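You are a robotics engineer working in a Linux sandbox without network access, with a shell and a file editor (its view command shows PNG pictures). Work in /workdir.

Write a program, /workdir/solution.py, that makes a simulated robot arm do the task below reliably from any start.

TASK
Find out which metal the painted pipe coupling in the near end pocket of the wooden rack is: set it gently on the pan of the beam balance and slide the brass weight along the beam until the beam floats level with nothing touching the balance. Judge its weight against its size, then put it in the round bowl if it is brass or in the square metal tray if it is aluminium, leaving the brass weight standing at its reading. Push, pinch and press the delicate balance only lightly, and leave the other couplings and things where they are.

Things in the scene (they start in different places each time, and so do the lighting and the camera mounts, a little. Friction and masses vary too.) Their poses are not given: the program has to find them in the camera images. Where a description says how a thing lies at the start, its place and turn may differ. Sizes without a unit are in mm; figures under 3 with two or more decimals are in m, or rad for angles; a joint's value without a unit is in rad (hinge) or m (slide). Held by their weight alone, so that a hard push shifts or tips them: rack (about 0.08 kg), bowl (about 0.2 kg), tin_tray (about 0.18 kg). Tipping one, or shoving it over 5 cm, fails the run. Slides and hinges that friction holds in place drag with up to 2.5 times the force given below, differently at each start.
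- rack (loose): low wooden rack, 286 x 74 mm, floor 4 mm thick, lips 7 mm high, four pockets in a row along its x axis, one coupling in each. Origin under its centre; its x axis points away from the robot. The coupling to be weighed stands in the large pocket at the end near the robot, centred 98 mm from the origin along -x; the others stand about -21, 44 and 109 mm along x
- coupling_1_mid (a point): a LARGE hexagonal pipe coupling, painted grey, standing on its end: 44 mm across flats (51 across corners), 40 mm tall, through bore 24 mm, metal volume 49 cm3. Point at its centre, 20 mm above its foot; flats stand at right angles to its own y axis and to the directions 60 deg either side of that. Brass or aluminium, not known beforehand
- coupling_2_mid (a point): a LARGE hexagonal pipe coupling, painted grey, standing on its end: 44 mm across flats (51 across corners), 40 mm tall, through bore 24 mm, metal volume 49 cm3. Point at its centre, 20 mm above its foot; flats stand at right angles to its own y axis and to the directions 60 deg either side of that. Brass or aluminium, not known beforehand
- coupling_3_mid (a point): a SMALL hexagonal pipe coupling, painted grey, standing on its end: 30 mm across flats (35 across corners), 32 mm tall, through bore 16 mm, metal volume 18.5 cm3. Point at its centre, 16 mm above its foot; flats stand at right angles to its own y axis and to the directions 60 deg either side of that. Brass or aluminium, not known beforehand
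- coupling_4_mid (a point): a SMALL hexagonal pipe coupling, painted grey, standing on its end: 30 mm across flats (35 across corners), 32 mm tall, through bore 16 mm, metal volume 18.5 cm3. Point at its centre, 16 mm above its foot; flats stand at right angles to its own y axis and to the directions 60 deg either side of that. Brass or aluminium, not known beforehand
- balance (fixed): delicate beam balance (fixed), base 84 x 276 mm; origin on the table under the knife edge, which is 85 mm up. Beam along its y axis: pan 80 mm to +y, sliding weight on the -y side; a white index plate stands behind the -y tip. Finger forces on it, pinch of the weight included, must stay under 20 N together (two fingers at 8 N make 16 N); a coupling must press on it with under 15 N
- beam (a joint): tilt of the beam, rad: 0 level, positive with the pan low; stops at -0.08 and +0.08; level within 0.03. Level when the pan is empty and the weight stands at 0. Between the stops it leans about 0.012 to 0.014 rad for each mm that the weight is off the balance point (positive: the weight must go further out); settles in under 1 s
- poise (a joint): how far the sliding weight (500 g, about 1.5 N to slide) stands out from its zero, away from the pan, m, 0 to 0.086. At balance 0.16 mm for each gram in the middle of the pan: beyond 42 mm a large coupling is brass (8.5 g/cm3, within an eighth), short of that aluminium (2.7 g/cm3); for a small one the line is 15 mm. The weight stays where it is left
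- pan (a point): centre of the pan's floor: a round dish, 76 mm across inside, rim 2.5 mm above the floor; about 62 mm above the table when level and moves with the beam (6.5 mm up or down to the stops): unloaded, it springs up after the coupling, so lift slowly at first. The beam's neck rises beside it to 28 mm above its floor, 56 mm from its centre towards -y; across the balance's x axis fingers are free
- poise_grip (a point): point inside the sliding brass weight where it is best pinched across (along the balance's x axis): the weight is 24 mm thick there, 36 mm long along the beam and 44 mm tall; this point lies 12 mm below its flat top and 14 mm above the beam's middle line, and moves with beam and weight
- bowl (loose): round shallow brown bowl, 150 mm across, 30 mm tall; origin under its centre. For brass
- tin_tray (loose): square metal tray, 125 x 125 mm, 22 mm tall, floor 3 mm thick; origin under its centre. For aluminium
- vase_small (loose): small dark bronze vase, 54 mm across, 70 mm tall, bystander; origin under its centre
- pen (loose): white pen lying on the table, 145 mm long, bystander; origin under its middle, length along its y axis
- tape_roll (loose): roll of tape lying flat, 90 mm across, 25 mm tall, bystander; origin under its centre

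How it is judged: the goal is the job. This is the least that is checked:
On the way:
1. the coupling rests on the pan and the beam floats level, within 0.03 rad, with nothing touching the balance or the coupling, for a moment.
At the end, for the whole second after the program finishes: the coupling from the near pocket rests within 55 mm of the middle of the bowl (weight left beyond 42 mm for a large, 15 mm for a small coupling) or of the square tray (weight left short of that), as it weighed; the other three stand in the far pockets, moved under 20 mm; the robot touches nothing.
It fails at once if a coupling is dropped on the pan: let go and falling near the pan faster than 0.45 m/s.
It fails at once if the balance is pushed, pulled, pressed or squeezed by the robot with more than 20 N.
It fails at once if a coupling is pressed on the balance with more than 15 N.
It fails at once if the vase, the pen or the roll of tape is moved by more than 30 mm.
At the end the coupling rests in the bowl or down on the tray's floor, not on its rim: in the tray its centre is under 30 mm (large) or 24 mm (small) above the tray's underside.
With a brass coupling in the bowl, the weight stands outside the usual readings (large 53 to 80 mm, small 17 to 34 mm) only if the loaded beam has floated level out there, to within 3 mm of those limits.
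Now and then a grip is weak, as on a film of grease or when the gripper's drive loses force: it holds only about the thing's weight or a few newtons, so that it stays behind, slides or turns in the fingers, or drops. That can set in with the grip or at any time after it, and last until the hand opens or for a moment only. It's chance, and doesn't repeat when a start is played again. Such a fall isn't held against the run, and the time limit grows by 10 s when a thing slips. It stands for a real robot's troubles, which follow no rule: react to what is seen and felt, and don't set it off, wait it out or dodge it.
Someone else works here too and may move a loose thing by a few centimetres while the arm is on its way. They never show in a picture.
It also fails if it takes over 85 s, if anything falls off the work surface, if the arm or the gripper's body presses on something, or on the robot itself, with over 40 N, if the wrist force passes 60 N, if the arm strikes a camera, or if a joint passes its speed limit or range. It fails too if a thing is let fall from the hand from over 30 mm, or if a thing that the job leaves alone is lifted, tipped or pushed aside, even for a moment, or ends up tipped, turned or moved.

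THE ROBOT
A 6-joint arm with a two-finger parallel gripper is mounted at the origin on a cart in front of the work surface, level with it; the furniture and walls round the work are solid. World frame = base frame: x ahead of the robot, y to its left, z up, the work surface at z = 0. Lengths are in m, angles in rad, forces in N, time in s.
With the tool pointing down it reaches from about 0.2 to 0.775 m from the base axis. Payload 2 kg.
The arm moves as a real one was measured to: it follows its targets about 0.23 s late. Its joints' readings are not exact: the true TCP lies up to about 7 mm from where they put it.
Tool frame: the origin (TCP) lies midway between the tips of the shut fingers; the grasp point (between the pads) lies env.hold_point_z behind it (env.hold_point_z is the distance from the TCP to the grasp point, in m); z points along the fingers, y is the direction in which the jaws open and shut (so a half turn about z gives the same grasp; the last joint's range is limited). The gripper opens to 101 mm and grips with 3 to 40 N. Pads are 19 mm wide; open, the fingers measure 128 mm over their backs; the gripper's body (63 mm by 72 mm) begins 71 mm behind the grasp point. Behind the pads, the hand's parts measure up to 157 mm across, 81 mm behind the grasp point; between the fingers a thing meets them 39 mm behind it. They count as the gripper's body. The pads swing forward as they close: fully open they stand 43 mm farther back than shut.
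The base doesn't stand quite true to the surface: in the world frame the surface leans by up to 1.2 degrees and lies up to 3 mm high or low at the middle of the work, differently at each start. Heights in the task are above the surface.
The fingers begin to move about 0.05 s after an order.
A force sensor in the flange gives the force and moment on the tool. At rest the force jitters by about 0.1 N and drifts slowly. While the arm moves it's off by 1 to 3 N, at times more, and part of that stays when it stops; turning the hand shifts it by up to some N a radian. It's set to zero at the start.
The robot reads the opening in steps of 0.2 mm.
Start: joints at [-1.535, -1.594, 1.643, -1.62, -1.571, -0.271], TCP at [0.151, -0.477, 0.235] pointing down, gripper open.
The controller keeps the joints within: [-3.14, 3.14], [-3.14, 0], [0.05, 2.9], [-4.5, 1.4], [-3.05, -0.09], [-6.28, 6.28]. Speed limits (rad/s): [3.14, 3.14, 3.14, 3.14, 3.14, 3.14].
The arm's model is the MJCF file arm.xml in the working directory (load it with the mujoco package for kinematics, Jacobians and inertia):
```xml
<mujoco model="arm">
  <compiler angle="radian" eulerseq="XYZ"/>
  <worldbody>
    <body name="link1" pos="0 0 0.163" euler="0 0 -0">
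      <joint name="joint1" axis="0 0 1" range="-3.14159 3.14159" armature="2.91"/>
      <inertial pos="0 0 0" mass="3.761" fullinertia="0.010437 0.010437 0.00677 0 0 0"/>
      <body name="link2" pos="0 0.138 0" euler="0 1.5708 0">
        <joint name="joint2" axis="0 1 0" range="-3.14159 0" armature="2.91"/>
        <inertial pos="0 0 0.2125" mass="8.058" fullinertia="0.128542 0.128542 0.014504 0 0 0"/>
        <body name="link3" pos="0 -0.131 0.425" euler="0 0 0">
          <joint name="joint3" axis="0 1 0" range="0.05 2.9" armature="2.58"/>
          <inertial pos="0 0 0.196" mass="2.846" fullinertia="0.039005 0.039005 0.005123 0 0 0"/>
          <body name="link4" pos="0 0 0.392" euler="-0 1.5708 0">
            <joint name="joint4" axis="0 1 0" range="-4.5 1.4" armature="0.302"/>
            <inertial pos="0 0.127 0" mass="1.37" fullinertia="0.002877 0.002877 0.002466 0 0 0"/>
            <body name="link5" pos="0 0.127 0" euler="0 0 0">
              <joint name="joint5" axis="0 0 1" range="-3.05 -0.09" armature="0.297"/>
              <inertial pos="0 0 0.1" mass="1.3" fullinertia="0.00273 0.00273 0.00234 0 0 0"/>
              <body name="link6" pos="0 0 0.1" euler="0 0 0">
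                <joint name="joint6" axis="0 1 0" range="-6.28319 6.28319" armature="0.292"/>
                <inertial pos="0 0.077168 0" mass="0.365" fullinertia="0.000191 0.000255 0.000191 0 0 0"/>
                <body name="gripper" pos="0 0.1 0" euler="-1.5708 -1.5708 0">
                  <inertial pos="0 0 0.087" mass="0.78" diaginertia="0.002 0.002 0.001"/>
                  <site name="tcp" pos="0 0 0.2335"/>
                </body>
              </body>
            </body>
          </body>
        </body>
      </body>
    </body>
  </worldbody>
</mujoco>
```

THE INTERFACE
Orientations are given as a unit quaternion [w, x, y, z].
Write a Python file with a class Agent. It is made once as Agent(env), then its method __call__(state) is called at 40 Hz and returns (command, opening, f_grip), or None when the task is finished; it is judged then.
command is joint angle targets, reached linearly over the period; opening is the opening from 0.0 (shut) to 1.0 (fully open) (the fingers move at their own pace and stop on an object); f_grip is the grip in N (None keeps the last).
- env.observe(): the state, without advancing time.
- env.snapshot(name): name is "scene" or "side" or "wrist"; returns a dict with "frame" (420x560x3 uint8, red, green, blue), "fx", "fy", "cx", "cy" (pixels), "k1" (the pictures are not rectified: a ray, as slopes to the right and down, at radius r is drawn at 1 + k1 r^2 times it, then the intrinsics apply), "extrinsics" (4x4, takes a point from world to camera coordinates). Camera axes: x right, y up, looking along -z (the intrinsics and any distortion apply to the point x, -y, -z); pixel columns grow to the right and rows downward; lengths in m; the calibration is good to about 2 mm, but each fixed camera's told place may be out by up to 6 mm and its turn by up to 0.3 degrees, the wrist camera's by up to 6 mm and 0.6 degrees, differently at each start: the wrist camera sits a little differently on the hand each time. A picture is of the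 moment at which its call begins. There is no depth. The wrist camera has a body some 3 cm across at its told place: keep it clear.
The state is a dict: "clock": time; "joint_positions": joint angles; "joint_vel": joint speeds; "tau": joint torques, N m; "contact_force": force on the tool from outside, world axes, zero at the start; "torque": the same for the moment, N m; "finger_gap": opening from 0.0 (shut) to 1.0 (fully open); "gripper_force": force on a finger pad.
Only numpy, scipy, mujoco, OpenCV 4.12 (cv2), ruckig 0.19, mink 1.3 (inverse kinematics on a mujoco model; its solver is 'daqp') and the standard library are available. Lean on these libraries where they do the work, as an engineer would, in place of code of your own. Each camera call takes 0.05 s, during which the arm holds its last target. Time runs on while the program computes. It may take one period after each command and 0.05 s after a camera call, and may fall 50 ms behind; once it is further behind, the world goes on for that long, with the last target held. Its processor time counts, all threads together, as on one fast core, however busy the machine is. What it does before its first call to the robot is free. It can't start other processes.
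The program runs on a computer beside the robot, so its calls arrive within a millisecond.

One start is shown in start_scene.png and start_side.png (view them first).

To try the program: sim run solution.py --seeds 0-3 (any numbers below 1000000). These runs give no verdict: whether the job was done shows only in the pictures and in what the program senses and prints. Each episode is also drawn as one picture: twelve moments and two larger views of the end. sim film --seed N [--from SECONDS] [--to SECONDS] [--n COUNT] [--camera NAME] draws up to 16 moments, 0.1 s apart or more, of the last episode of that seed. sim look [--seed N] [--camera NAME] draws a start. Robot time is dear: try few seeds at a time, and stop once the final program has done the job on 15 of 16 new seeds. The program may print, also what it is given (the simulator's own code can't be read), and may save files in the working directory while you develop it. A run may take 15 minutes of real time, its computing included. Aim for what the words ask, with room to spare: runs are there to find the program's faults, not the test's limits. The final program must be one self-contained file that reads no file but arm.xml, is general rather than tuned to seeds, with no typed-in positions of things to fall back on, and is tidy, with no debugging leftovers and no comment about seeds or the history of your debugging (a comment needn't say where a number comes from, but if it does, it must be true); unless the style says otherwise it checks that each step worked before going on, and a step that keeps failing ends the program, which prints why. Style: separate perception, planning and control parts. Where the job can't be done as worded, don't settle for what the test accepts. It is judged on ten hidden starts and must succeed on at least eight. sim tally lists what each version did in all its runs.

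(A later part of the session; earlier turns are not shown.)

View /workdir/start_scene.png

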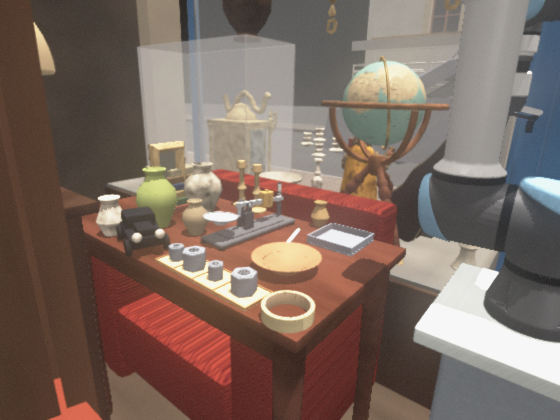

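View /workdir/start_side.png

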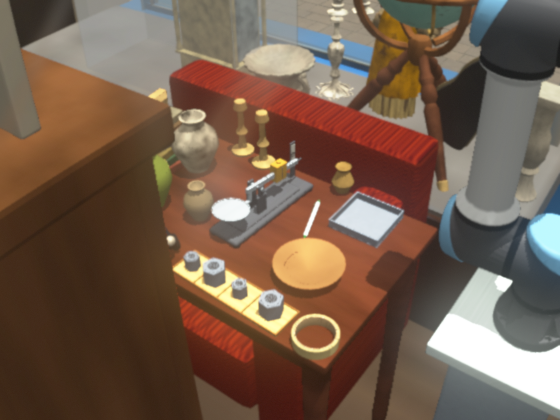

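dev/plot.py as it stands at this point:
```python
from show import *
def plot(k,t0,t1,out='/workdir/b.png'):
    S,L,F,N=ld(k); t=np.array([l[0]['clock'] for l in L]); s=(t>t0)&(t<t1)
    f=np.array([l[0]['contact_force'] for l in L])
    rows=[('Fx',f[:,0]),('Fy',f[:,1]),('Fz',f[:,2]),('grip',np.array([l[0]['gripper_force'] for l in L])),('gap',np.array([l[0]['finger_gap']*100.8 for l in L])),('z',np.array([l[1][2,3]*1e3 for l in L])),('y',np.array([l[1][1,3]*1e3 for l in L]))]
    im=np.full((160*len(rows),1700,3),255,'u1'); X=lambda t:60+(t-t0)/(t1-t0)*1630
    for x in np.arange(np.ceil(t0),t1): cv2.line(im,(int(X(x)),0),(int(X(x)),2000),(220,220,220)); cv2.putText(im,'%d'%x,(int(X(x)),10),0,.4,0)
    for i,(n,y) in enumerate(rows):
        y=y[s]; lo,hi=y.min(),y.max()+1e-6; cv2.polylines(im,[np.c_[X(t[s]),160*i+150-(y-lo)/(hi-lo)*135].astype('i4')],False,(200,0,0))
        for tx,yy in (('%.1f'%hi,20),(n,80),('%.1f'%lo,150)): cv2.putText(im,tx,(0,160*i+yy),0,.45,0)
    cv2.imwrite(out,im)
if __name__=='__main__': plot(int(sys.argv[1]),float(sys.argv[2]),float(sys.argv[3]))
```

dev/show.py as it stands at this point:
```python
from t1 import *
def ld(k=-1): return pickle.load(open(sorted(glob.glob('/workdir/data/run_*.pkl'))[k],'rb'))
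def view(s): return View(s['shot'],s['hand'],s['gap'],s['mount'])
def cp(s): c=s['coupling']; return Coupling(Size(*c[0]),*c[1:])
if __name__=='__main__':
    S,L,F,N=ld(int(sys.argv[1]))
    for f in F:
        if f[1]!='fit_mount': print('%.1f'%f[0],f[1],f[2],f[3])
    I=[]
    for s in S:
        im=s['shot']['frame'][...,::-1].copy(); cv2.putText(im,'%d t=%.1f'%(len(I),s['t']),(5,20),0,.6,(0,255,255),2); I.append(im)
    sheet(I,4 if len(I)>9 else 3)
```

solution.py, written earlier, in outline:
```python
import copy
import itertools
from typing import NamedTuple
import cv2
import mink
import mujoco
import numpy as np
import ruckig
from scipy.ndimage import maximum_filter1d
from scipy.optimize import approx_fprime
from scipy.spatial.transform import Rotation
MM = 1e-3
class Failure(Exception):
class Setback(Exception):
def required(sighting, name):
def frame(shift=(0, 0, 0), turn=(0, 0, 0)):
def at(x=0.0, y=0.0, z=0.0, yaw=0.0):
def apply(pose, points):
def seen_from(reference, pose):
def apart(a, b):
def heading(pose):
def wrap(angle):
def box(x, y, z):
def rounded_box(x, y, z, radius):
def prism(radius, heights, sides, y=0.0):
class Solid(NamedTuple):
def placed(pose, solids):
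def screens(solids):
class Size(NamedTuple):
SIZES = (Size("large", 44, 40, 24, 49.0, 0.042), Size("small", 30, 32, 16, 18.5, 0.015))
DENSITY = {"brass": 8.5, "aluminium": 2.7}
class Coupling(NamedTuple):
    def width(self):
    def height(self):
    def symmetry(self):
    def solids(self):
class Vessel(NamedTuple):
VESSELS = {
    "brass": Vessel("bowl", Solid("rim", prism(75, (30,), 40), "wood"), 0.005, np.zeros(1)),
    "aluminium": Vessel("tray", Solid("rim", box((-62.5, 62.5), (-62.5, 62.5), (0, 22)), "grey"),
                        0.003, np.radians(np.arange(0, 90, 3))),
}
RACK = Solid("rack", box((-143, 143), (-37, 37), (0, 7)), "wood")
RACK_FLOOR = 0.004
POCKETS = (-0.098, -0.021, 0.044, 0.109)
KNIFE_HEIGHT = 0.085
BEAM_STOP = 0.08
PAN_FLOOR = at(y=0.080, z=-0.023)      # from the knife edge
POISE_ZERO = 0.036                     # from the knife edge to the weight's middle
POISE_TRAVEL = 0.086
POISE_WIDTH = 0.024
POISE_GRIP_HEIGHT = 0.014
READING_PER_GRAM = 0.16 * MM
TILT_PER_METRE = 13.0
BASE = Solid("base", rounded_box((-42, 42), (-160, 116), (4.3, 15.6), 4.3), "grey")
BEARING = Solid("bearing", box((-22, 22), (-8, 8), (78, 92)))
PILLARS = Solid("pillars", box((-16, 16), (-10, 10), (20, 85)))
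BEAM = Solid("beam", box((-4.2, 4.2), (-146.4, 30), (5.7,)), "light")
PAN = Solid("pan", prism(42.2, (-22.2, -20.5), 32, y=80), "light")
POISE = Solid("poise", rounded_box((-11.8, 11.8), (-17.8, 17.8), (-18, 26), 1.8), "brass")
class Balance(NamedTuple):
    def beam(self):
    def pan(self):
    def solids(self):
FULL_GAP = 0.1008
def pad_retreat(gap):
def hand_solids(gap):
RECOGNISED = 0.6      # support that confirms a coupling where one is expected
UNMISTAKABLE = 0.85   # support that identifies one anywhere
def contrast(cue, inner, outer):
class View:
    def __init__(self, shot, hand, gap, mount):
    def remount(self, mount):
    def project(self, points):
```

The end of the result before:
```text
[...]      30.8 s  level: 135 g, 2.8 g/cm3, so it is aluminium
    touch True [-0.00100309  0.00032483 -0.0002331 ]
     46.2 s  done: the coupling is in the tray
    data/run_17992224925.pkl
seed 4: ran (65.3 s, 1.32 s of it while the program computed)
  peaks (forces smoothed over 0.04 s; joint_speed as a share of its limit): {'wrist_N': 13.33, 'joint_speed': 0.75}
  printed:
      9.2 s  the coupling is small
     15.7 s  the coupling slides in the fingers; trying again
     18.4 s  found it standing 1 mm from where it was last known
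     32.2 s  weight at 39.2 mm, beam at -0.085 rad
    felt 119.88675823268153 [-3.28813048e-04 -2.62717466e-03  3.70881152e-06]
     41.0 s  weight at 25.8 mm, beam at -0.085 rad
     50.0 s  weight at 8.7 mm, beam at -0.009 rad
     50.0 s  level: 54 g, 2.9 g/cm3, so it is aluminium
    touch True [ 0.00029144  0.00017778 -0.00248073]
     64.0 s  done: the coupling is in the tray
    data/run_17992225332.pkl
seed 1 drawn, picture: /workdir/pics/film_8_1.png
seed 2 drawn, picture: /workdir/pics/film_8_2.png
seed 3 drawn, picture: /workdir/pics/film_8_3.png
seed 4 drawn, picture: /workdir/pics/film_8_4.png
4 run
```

```bash
cd /workdir/dev; ls ../data; python plot.py -4 10 47; python show.py -2 | grep -v "fit_bal" | cut -c1-170 | sed -n 7,22p; cp ../a.png ../c.png; python show.py -1 | grep -E "^5[3-7]"| cut -c1-170
```

View /workdir/b.png

View /workdir/c.png

View /workdir/a.png

```text
dump0.pkl
e1_1799221678.pkl
run_17992221454.pkl
run_17992222462.pkl
run_17992224925.pkl
run_17992225084.pkl
run_17992225332.pkl
run_17992225412.pkl
9.2 fit_pose {'top': 0.37, 'bore': 0.15, 'body': 0.34} [ 0.0005  0.0004 -0.0001 -0.0001 -0.0001 -0.1574]
9.2 fit_pose {'top': 0.88, 'bore': 0.88, 'body': 0.95} [ 0.0008  0.0006 -0.0001  0.0002 -0.0006  0.0596]
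11.2 fit_pose {'top': 0.96, 'bore': 0.61, 'body': 0.96} [-0.0011 -0.0003 -0.0008  0.0003  0.0001  0.0086]
14.5 fit_pose {'top': 0.55, 'bore': 0.26, 'body': 0.73} [ 0.0048  0.      0.0005  0.0004 -0.0924  0.0009]
14.5 fit_pose {'top': 0.52, 'bore': 0.26, 'body': 0.53} [ 0.0044  0.0002  0.0076 -0.0005 -0.0501  0.0002]
14.5 fit_pose {'top': 0.87, 'bore': 0.48, 'body': 0.75} [-0.0014  0.0004 -0.0017 -0.001  -0.002   0.0001]
14.5 fit_pose {'top': 0.85, 'bore': 0.44, 'body': 0.73} [-0.0014  0.0004  0.0051 -0.0012 -0.0023  0.0003]
18.4 fit_pose {'rack': 1.0} [-0.0004 -0.0002  0.0011  0.      0.      0.0002]
18.4 fit_pose {'top': 0.93, 'bore': 1.0, 'body': 0.9} [-0.0009  0.0012 -0.      0.0002  0.0003 -0.0105]
18.4 fit_pose {'top': 0.73, 'body': 0.44} [-0.0022 -0.0001  0.     -0.     -0.0002 -0.1752]
18.4 fit_pose {'top': 0.85, 'bore': 1.0, 'body': 0.94} [-0.0003  0.0005 -0.0001 -0.0002 -0.0004 -0.0019]
18.4 fit_pose {'top': 0.73, 'body': 0.47} [ 0.0008  0.     -0.     -0.      0.0001 -0.0181]
18.4 fit_pose {'top': 0.34, 'bore': 0.14, 'body': 0.45} [-0.0001 -0.0005 -0.      0.      0.0001  0.0795]
18.4 fit_pose {'top': 0.48, 'body': 0.39} [-0.0002  0.0007 -0.     -0.0001  0.      0.0407]
18.4 fit_pose {'top': 0.38, 'bore': 0.43, 'body': 0.45} [ 0.0004  0.0006  0.     -0.0001 -0.0001  0.1694]
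18.4 fit_pose {'top': 0.75, 'body': 0.39} [ 0.0008  0.0001 -0.     -0.      0.0001 -0.0503]
55.9 fit_pose {'body': 0.65, 'top': 0.53, 'bore': 0.18} [ 0.0011  0.0004 -0.0004 -0.0041  0.0053  0.    ]
55.9 fit_pose {'body': 0.76, 'top': 0.9, 'bore': 0.56} [-0.002   0.0005 -0.001  -0.0025  0.0687 -0.0005]
55.9 fit_pose {'body': 0.74, 'top': 0.88, 'bore': 0.56} [-0.0021  0.0005  0.0058 -0.0019  0.0698 -0.0005]
55.9 fit_pose {'body': 0.44, 'top': 0.31, 'bore': 0.16} [-0.0049 -0.0001  0.0048  0.0001  0.242   0.0001]
```

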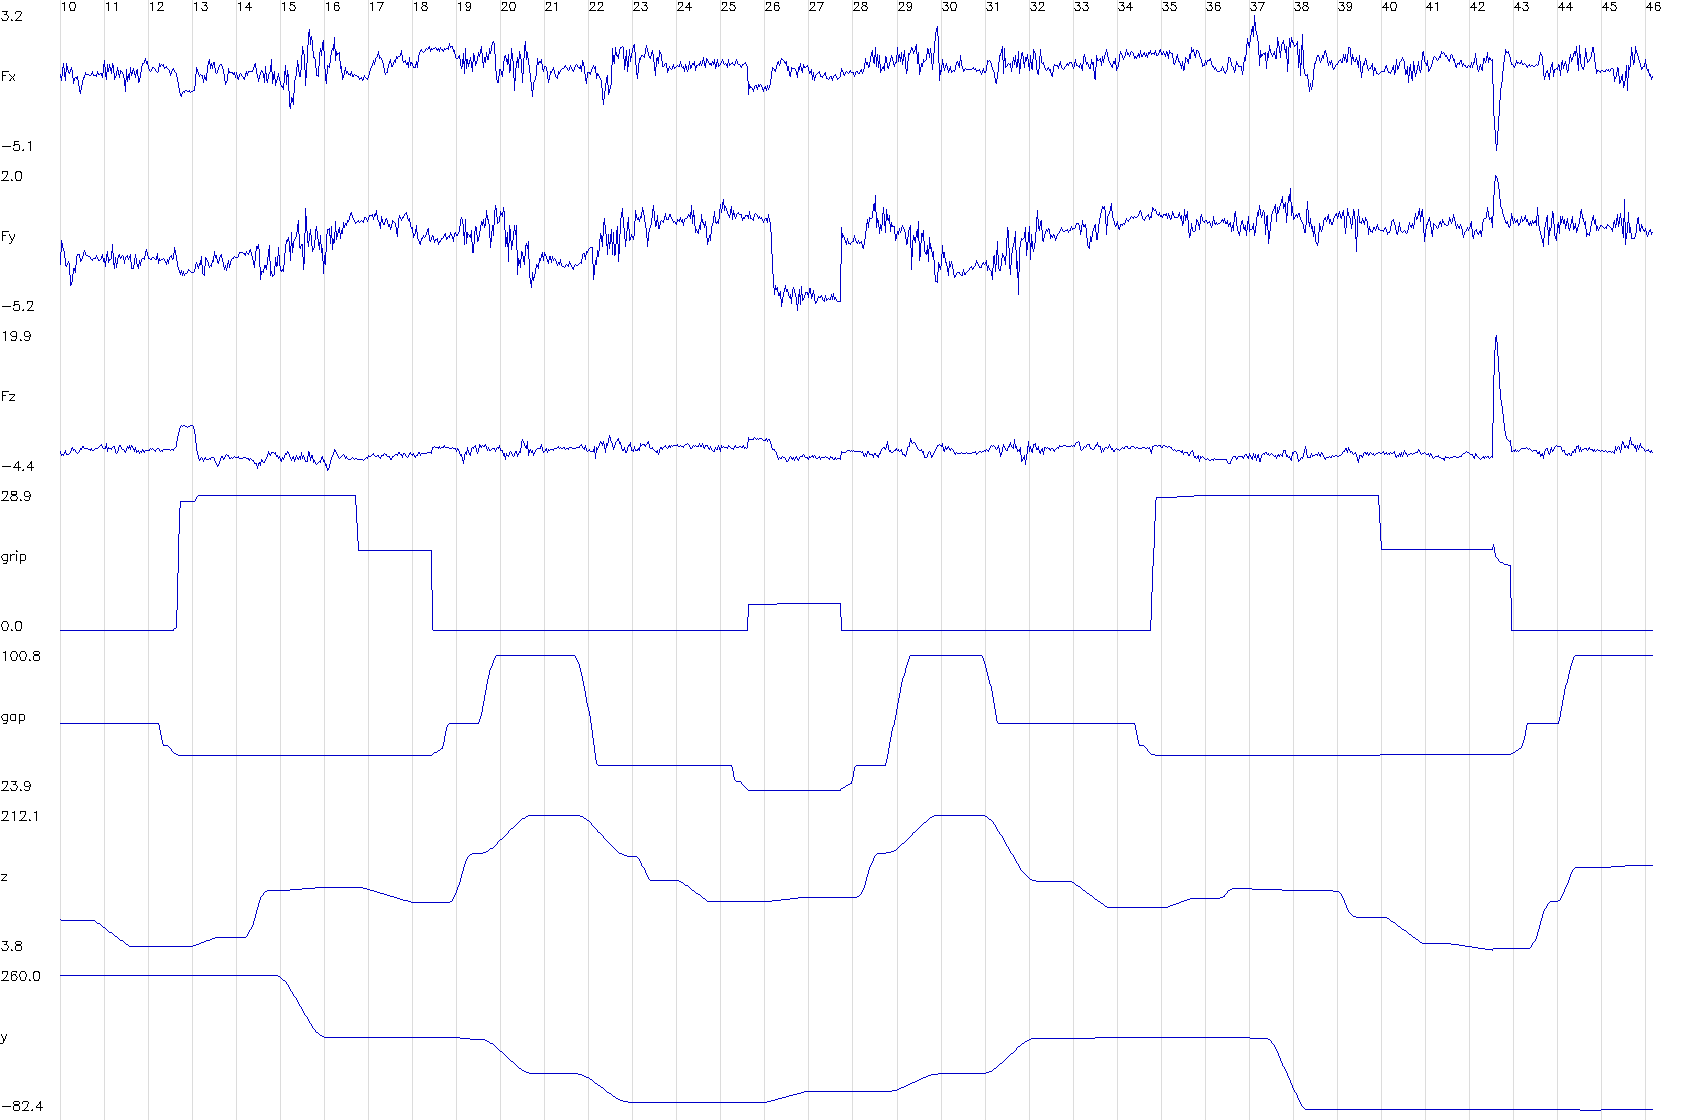

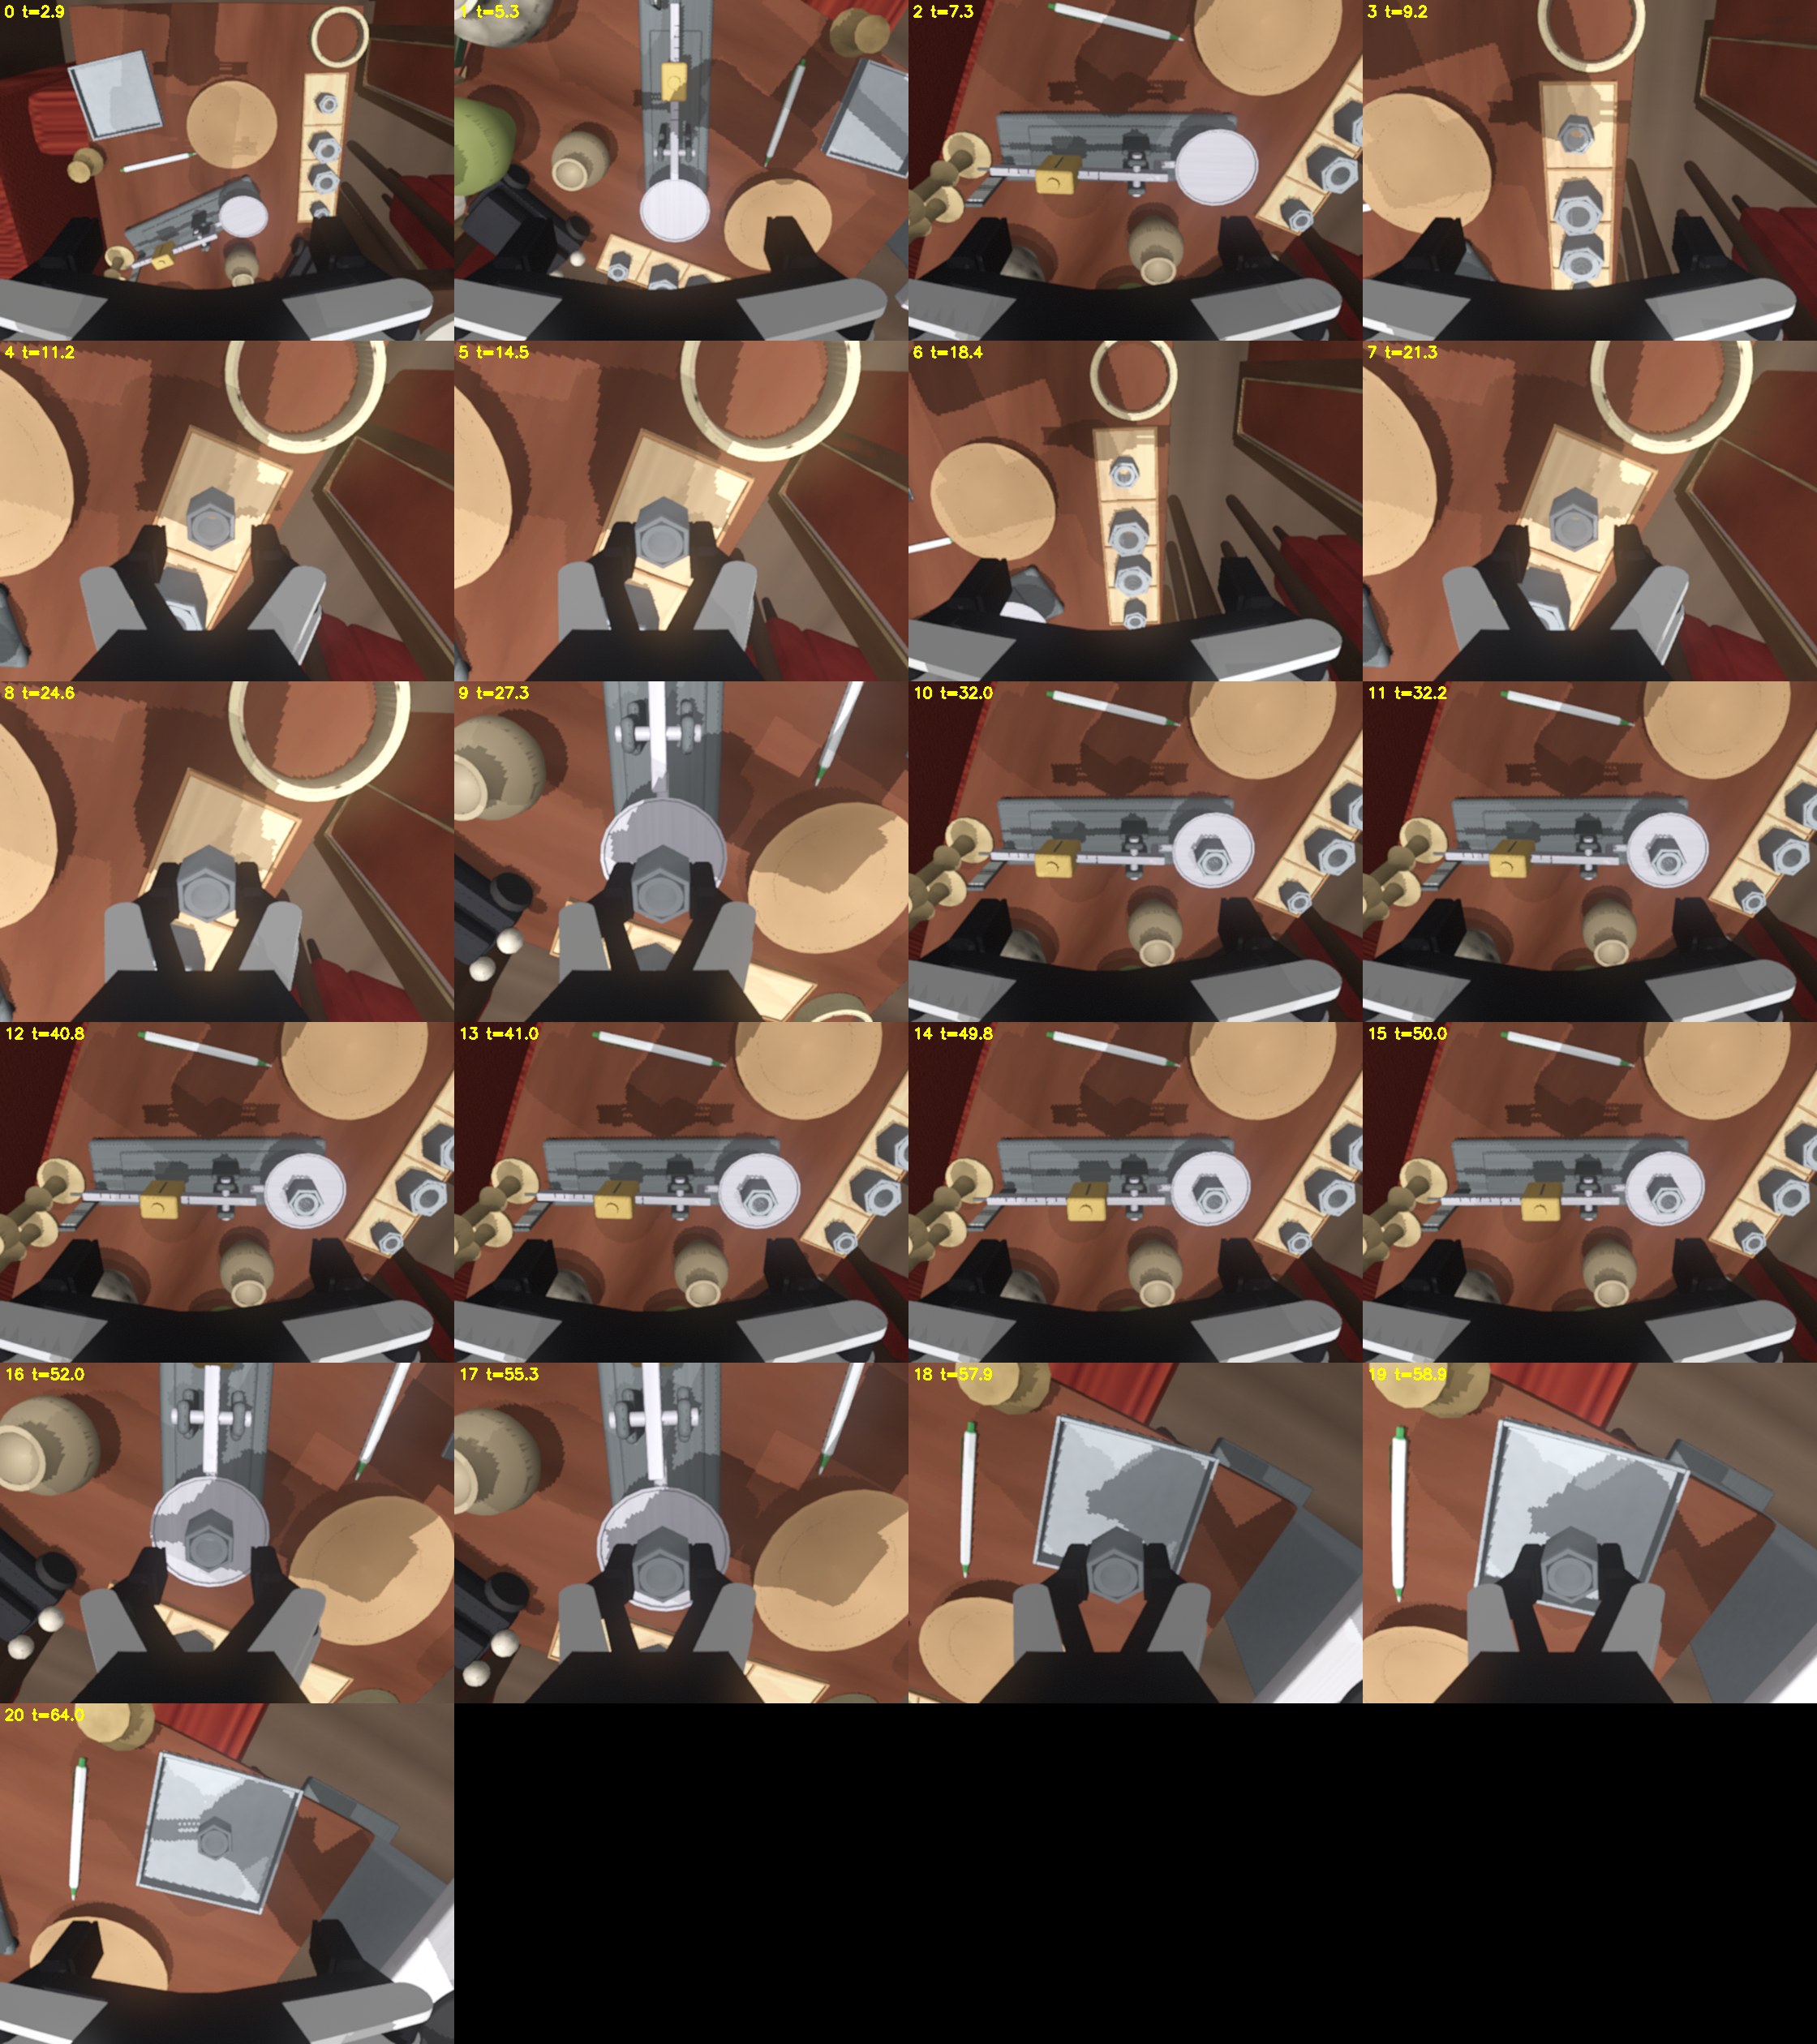

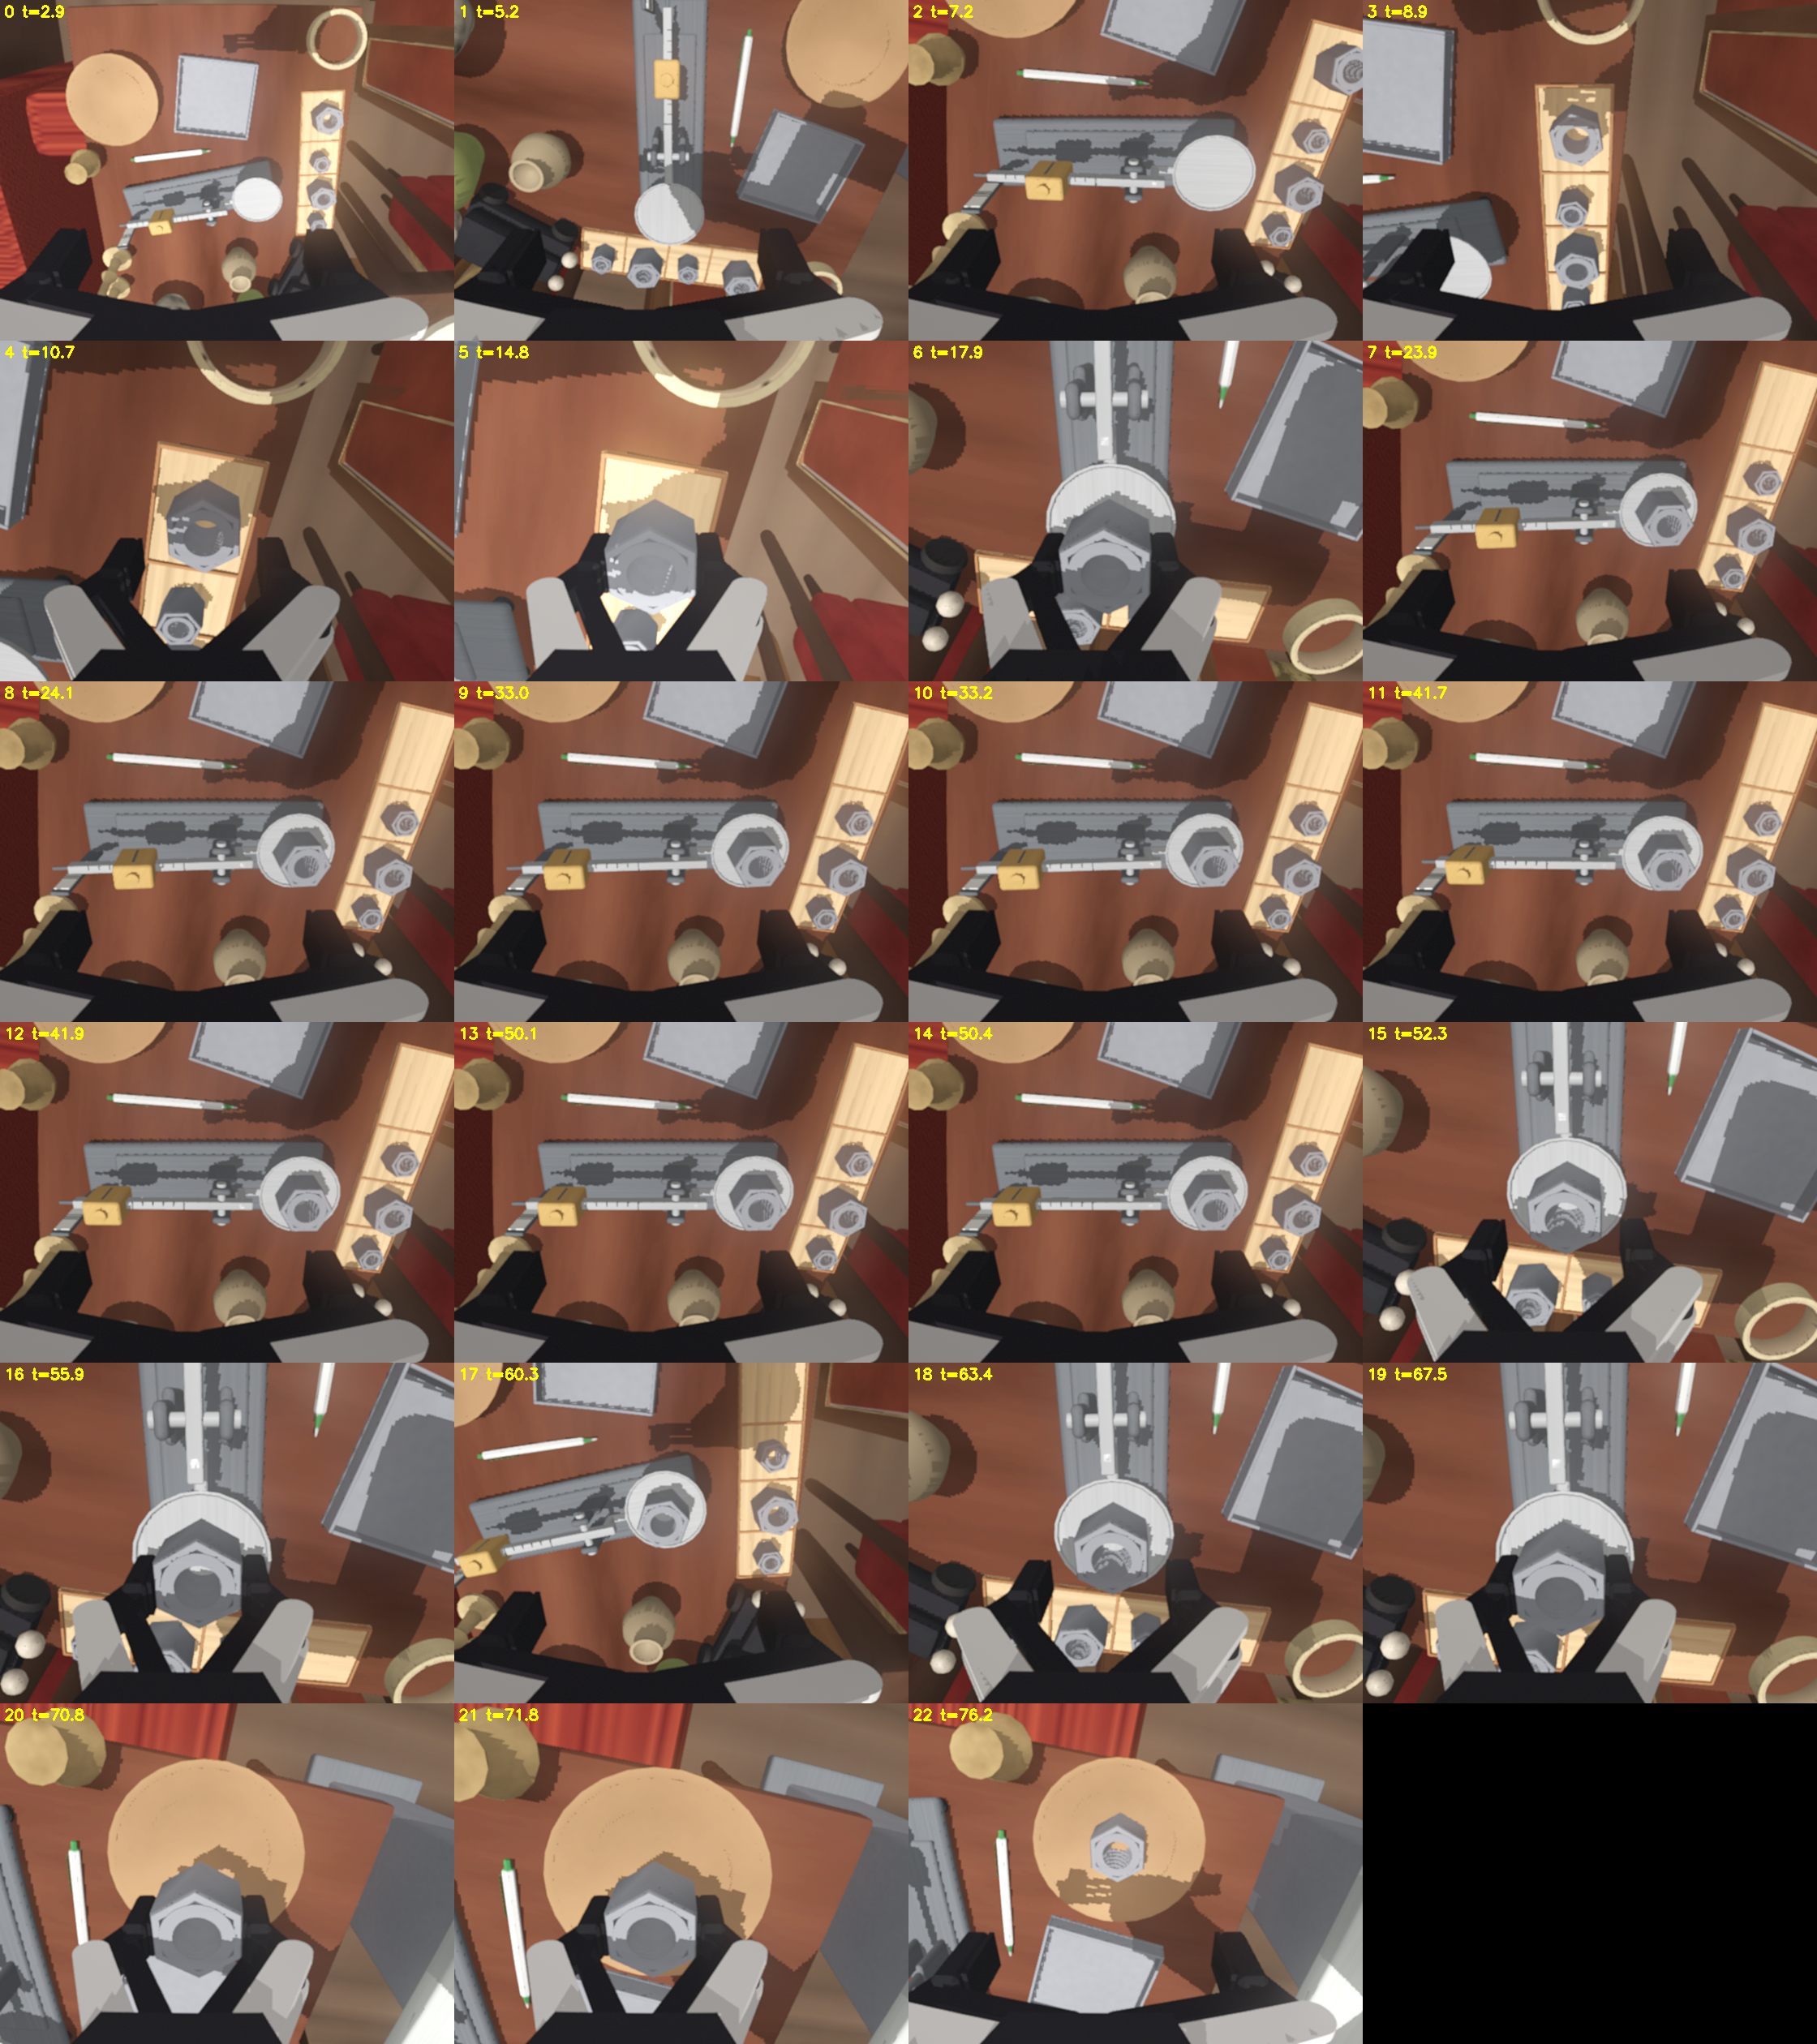

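```bash
cd /workdir/dev; cat > g6.py <<'E'
from show import *
import solution as so
for k in range(-5,0):
    S,L,F,N=ld(k); m=S[5]['mount']; b=Balance(*S[5]['balance']); V=[view(s) for s in S[:3]]
    for v in V: v.remount(m)
    print('calib',round(b.tilt,4),'read',read_balance(V[2],b,[]).tilt,[round(fit_balance([V[2]],b,s,t)[0].tilt,4) for s,t in ((.0001,.0005),(.002,.01))],m)
    def model(v,x):
        v.remount(x[:6]); B=b.pose@frame(x[6:9],x[9:12]); T=B@frame((0,0,.085),(.08,0,0)); g=x[13:]
        return v.gripper+placed(T@at(y=-.036-x[12]),[POISE._replace(points=rounded_box((-g[0],g[0]),(-17.8,17.8),(g[1],26),1.8))])+placed(B,[BEARING])+placed(T,[BEAM._replace(points=box((-g[2],g[2]),(-146.4,30),(g[3],))),PAN._replace(points=prism(g[4],(g[5],g[6]),32,80))])+placed(B,[PILLARS,BASE])
    x,s=fit(V,model,np.r_[m,np.zeros(6),b.poise,11.8,-18,4.2,5.7,42.2,-22.2,-20.5],[.003]*3+[.007]*3+[.005]*3+[.01]*3+[.003]+[1]*7,(3,2,2,2)); print('   geo',x[13:])
    t=np.array([l[0]['clock'] for l in L]); f=np.array([l[0]['contact_force'][2] for l in L]); gf=np.array([l[0]['gripper_force'] for l in L]); cf=np.array([l[3] for l in L])
    i=np.argmax(cf==12); j=i+np.argmax(gf[i:]<1); print('   Fz hang',f[i:i+4].mean().round(2),f[i+4:i+36].mean().round(2),'after',f[j+2:j+20].mean().round(2), 'g:',round((f[j+2:j+20].mean()-f[i+4:i+36].mean())*102),[n[1] for n in N if 'level' in n[1]])
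E
python g6.py
```

```text
calib -0.083 read -0.08190237308752958 [np.float64(-0.0836), np.float64(-0.0807)] [-0.0023  0.0041 -0.0009  0.0023 -0.0071 -0.0057]
   geo [ 11.7748 -18.1945   4.1798   5.4511  42.3255 -21.99   -20.4678]
   Fz hang -1.61 -1.34 after 0.13 g: 151 ['level: 136 g, 2.8 g/cm3, aluminium']
calib -0.0857 read -0.08513089626574782 [np.float64(-0.0869), np.float64(-0.0836)] [-0.0001  0.0007 -0.0025  0.0036 -0.0034 -0.0031]
   geo [ 11.7868 -18.3312   4.1596   5.2167  42.3874 -22.135  -20.4649]
   Fz hang -2.43 -1.96 after -0.35 g: 164 ['level: 135 g, 2.8 g/cm3, so it is aluminium']
calib -0.0845 read -0.08471451043950587 [np.float64(-0.0859), np.float64(-0.0821)] [0.0001 0.0047 0.002  0.0016 0.0043 0.0047]
   geo [ 11.7754 -17.9732   4.2781   5.3267  42.4191 -21.9513 -20.6519]
   Fz hang -0.78 -0.81 after 0.6 g: 145 ['level: 50 g, 2.7 g/cm3, so it is aluminium']
calib -0.0859 read -0.08646649651355279 [np.float64(-0.0868), np.float64(-0.0863)] [ 0.0005 -0.0024  0.0044  0.0054 -0.0003 -0.0065]
   geo [ 11.734  -18.0408   4.1659   5.4565  42.3731 -21.9966 -20.45  ]
   Fz hang 0.44 -0.0 after 0.09 g: 9 ['level: 54 g, 2.9 g/cm3, so it is aluminium']
calib -0.0846 read -0.08403875424418253 [np.float64(-0.085), np.float64(-0.084)] [ 0.004   0.003  -0.0005  0.0036 -0.0025 -0.0014]
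   geo [ 11.5755 -17.9079   4.1668   5.2617  42.2469 -22.0046 -20.5406]
   Fz hang -4.79 -4.55 after 1.02 g: 569 ['level: 459 g, 9.4 g/cm3, so it is brass']
```

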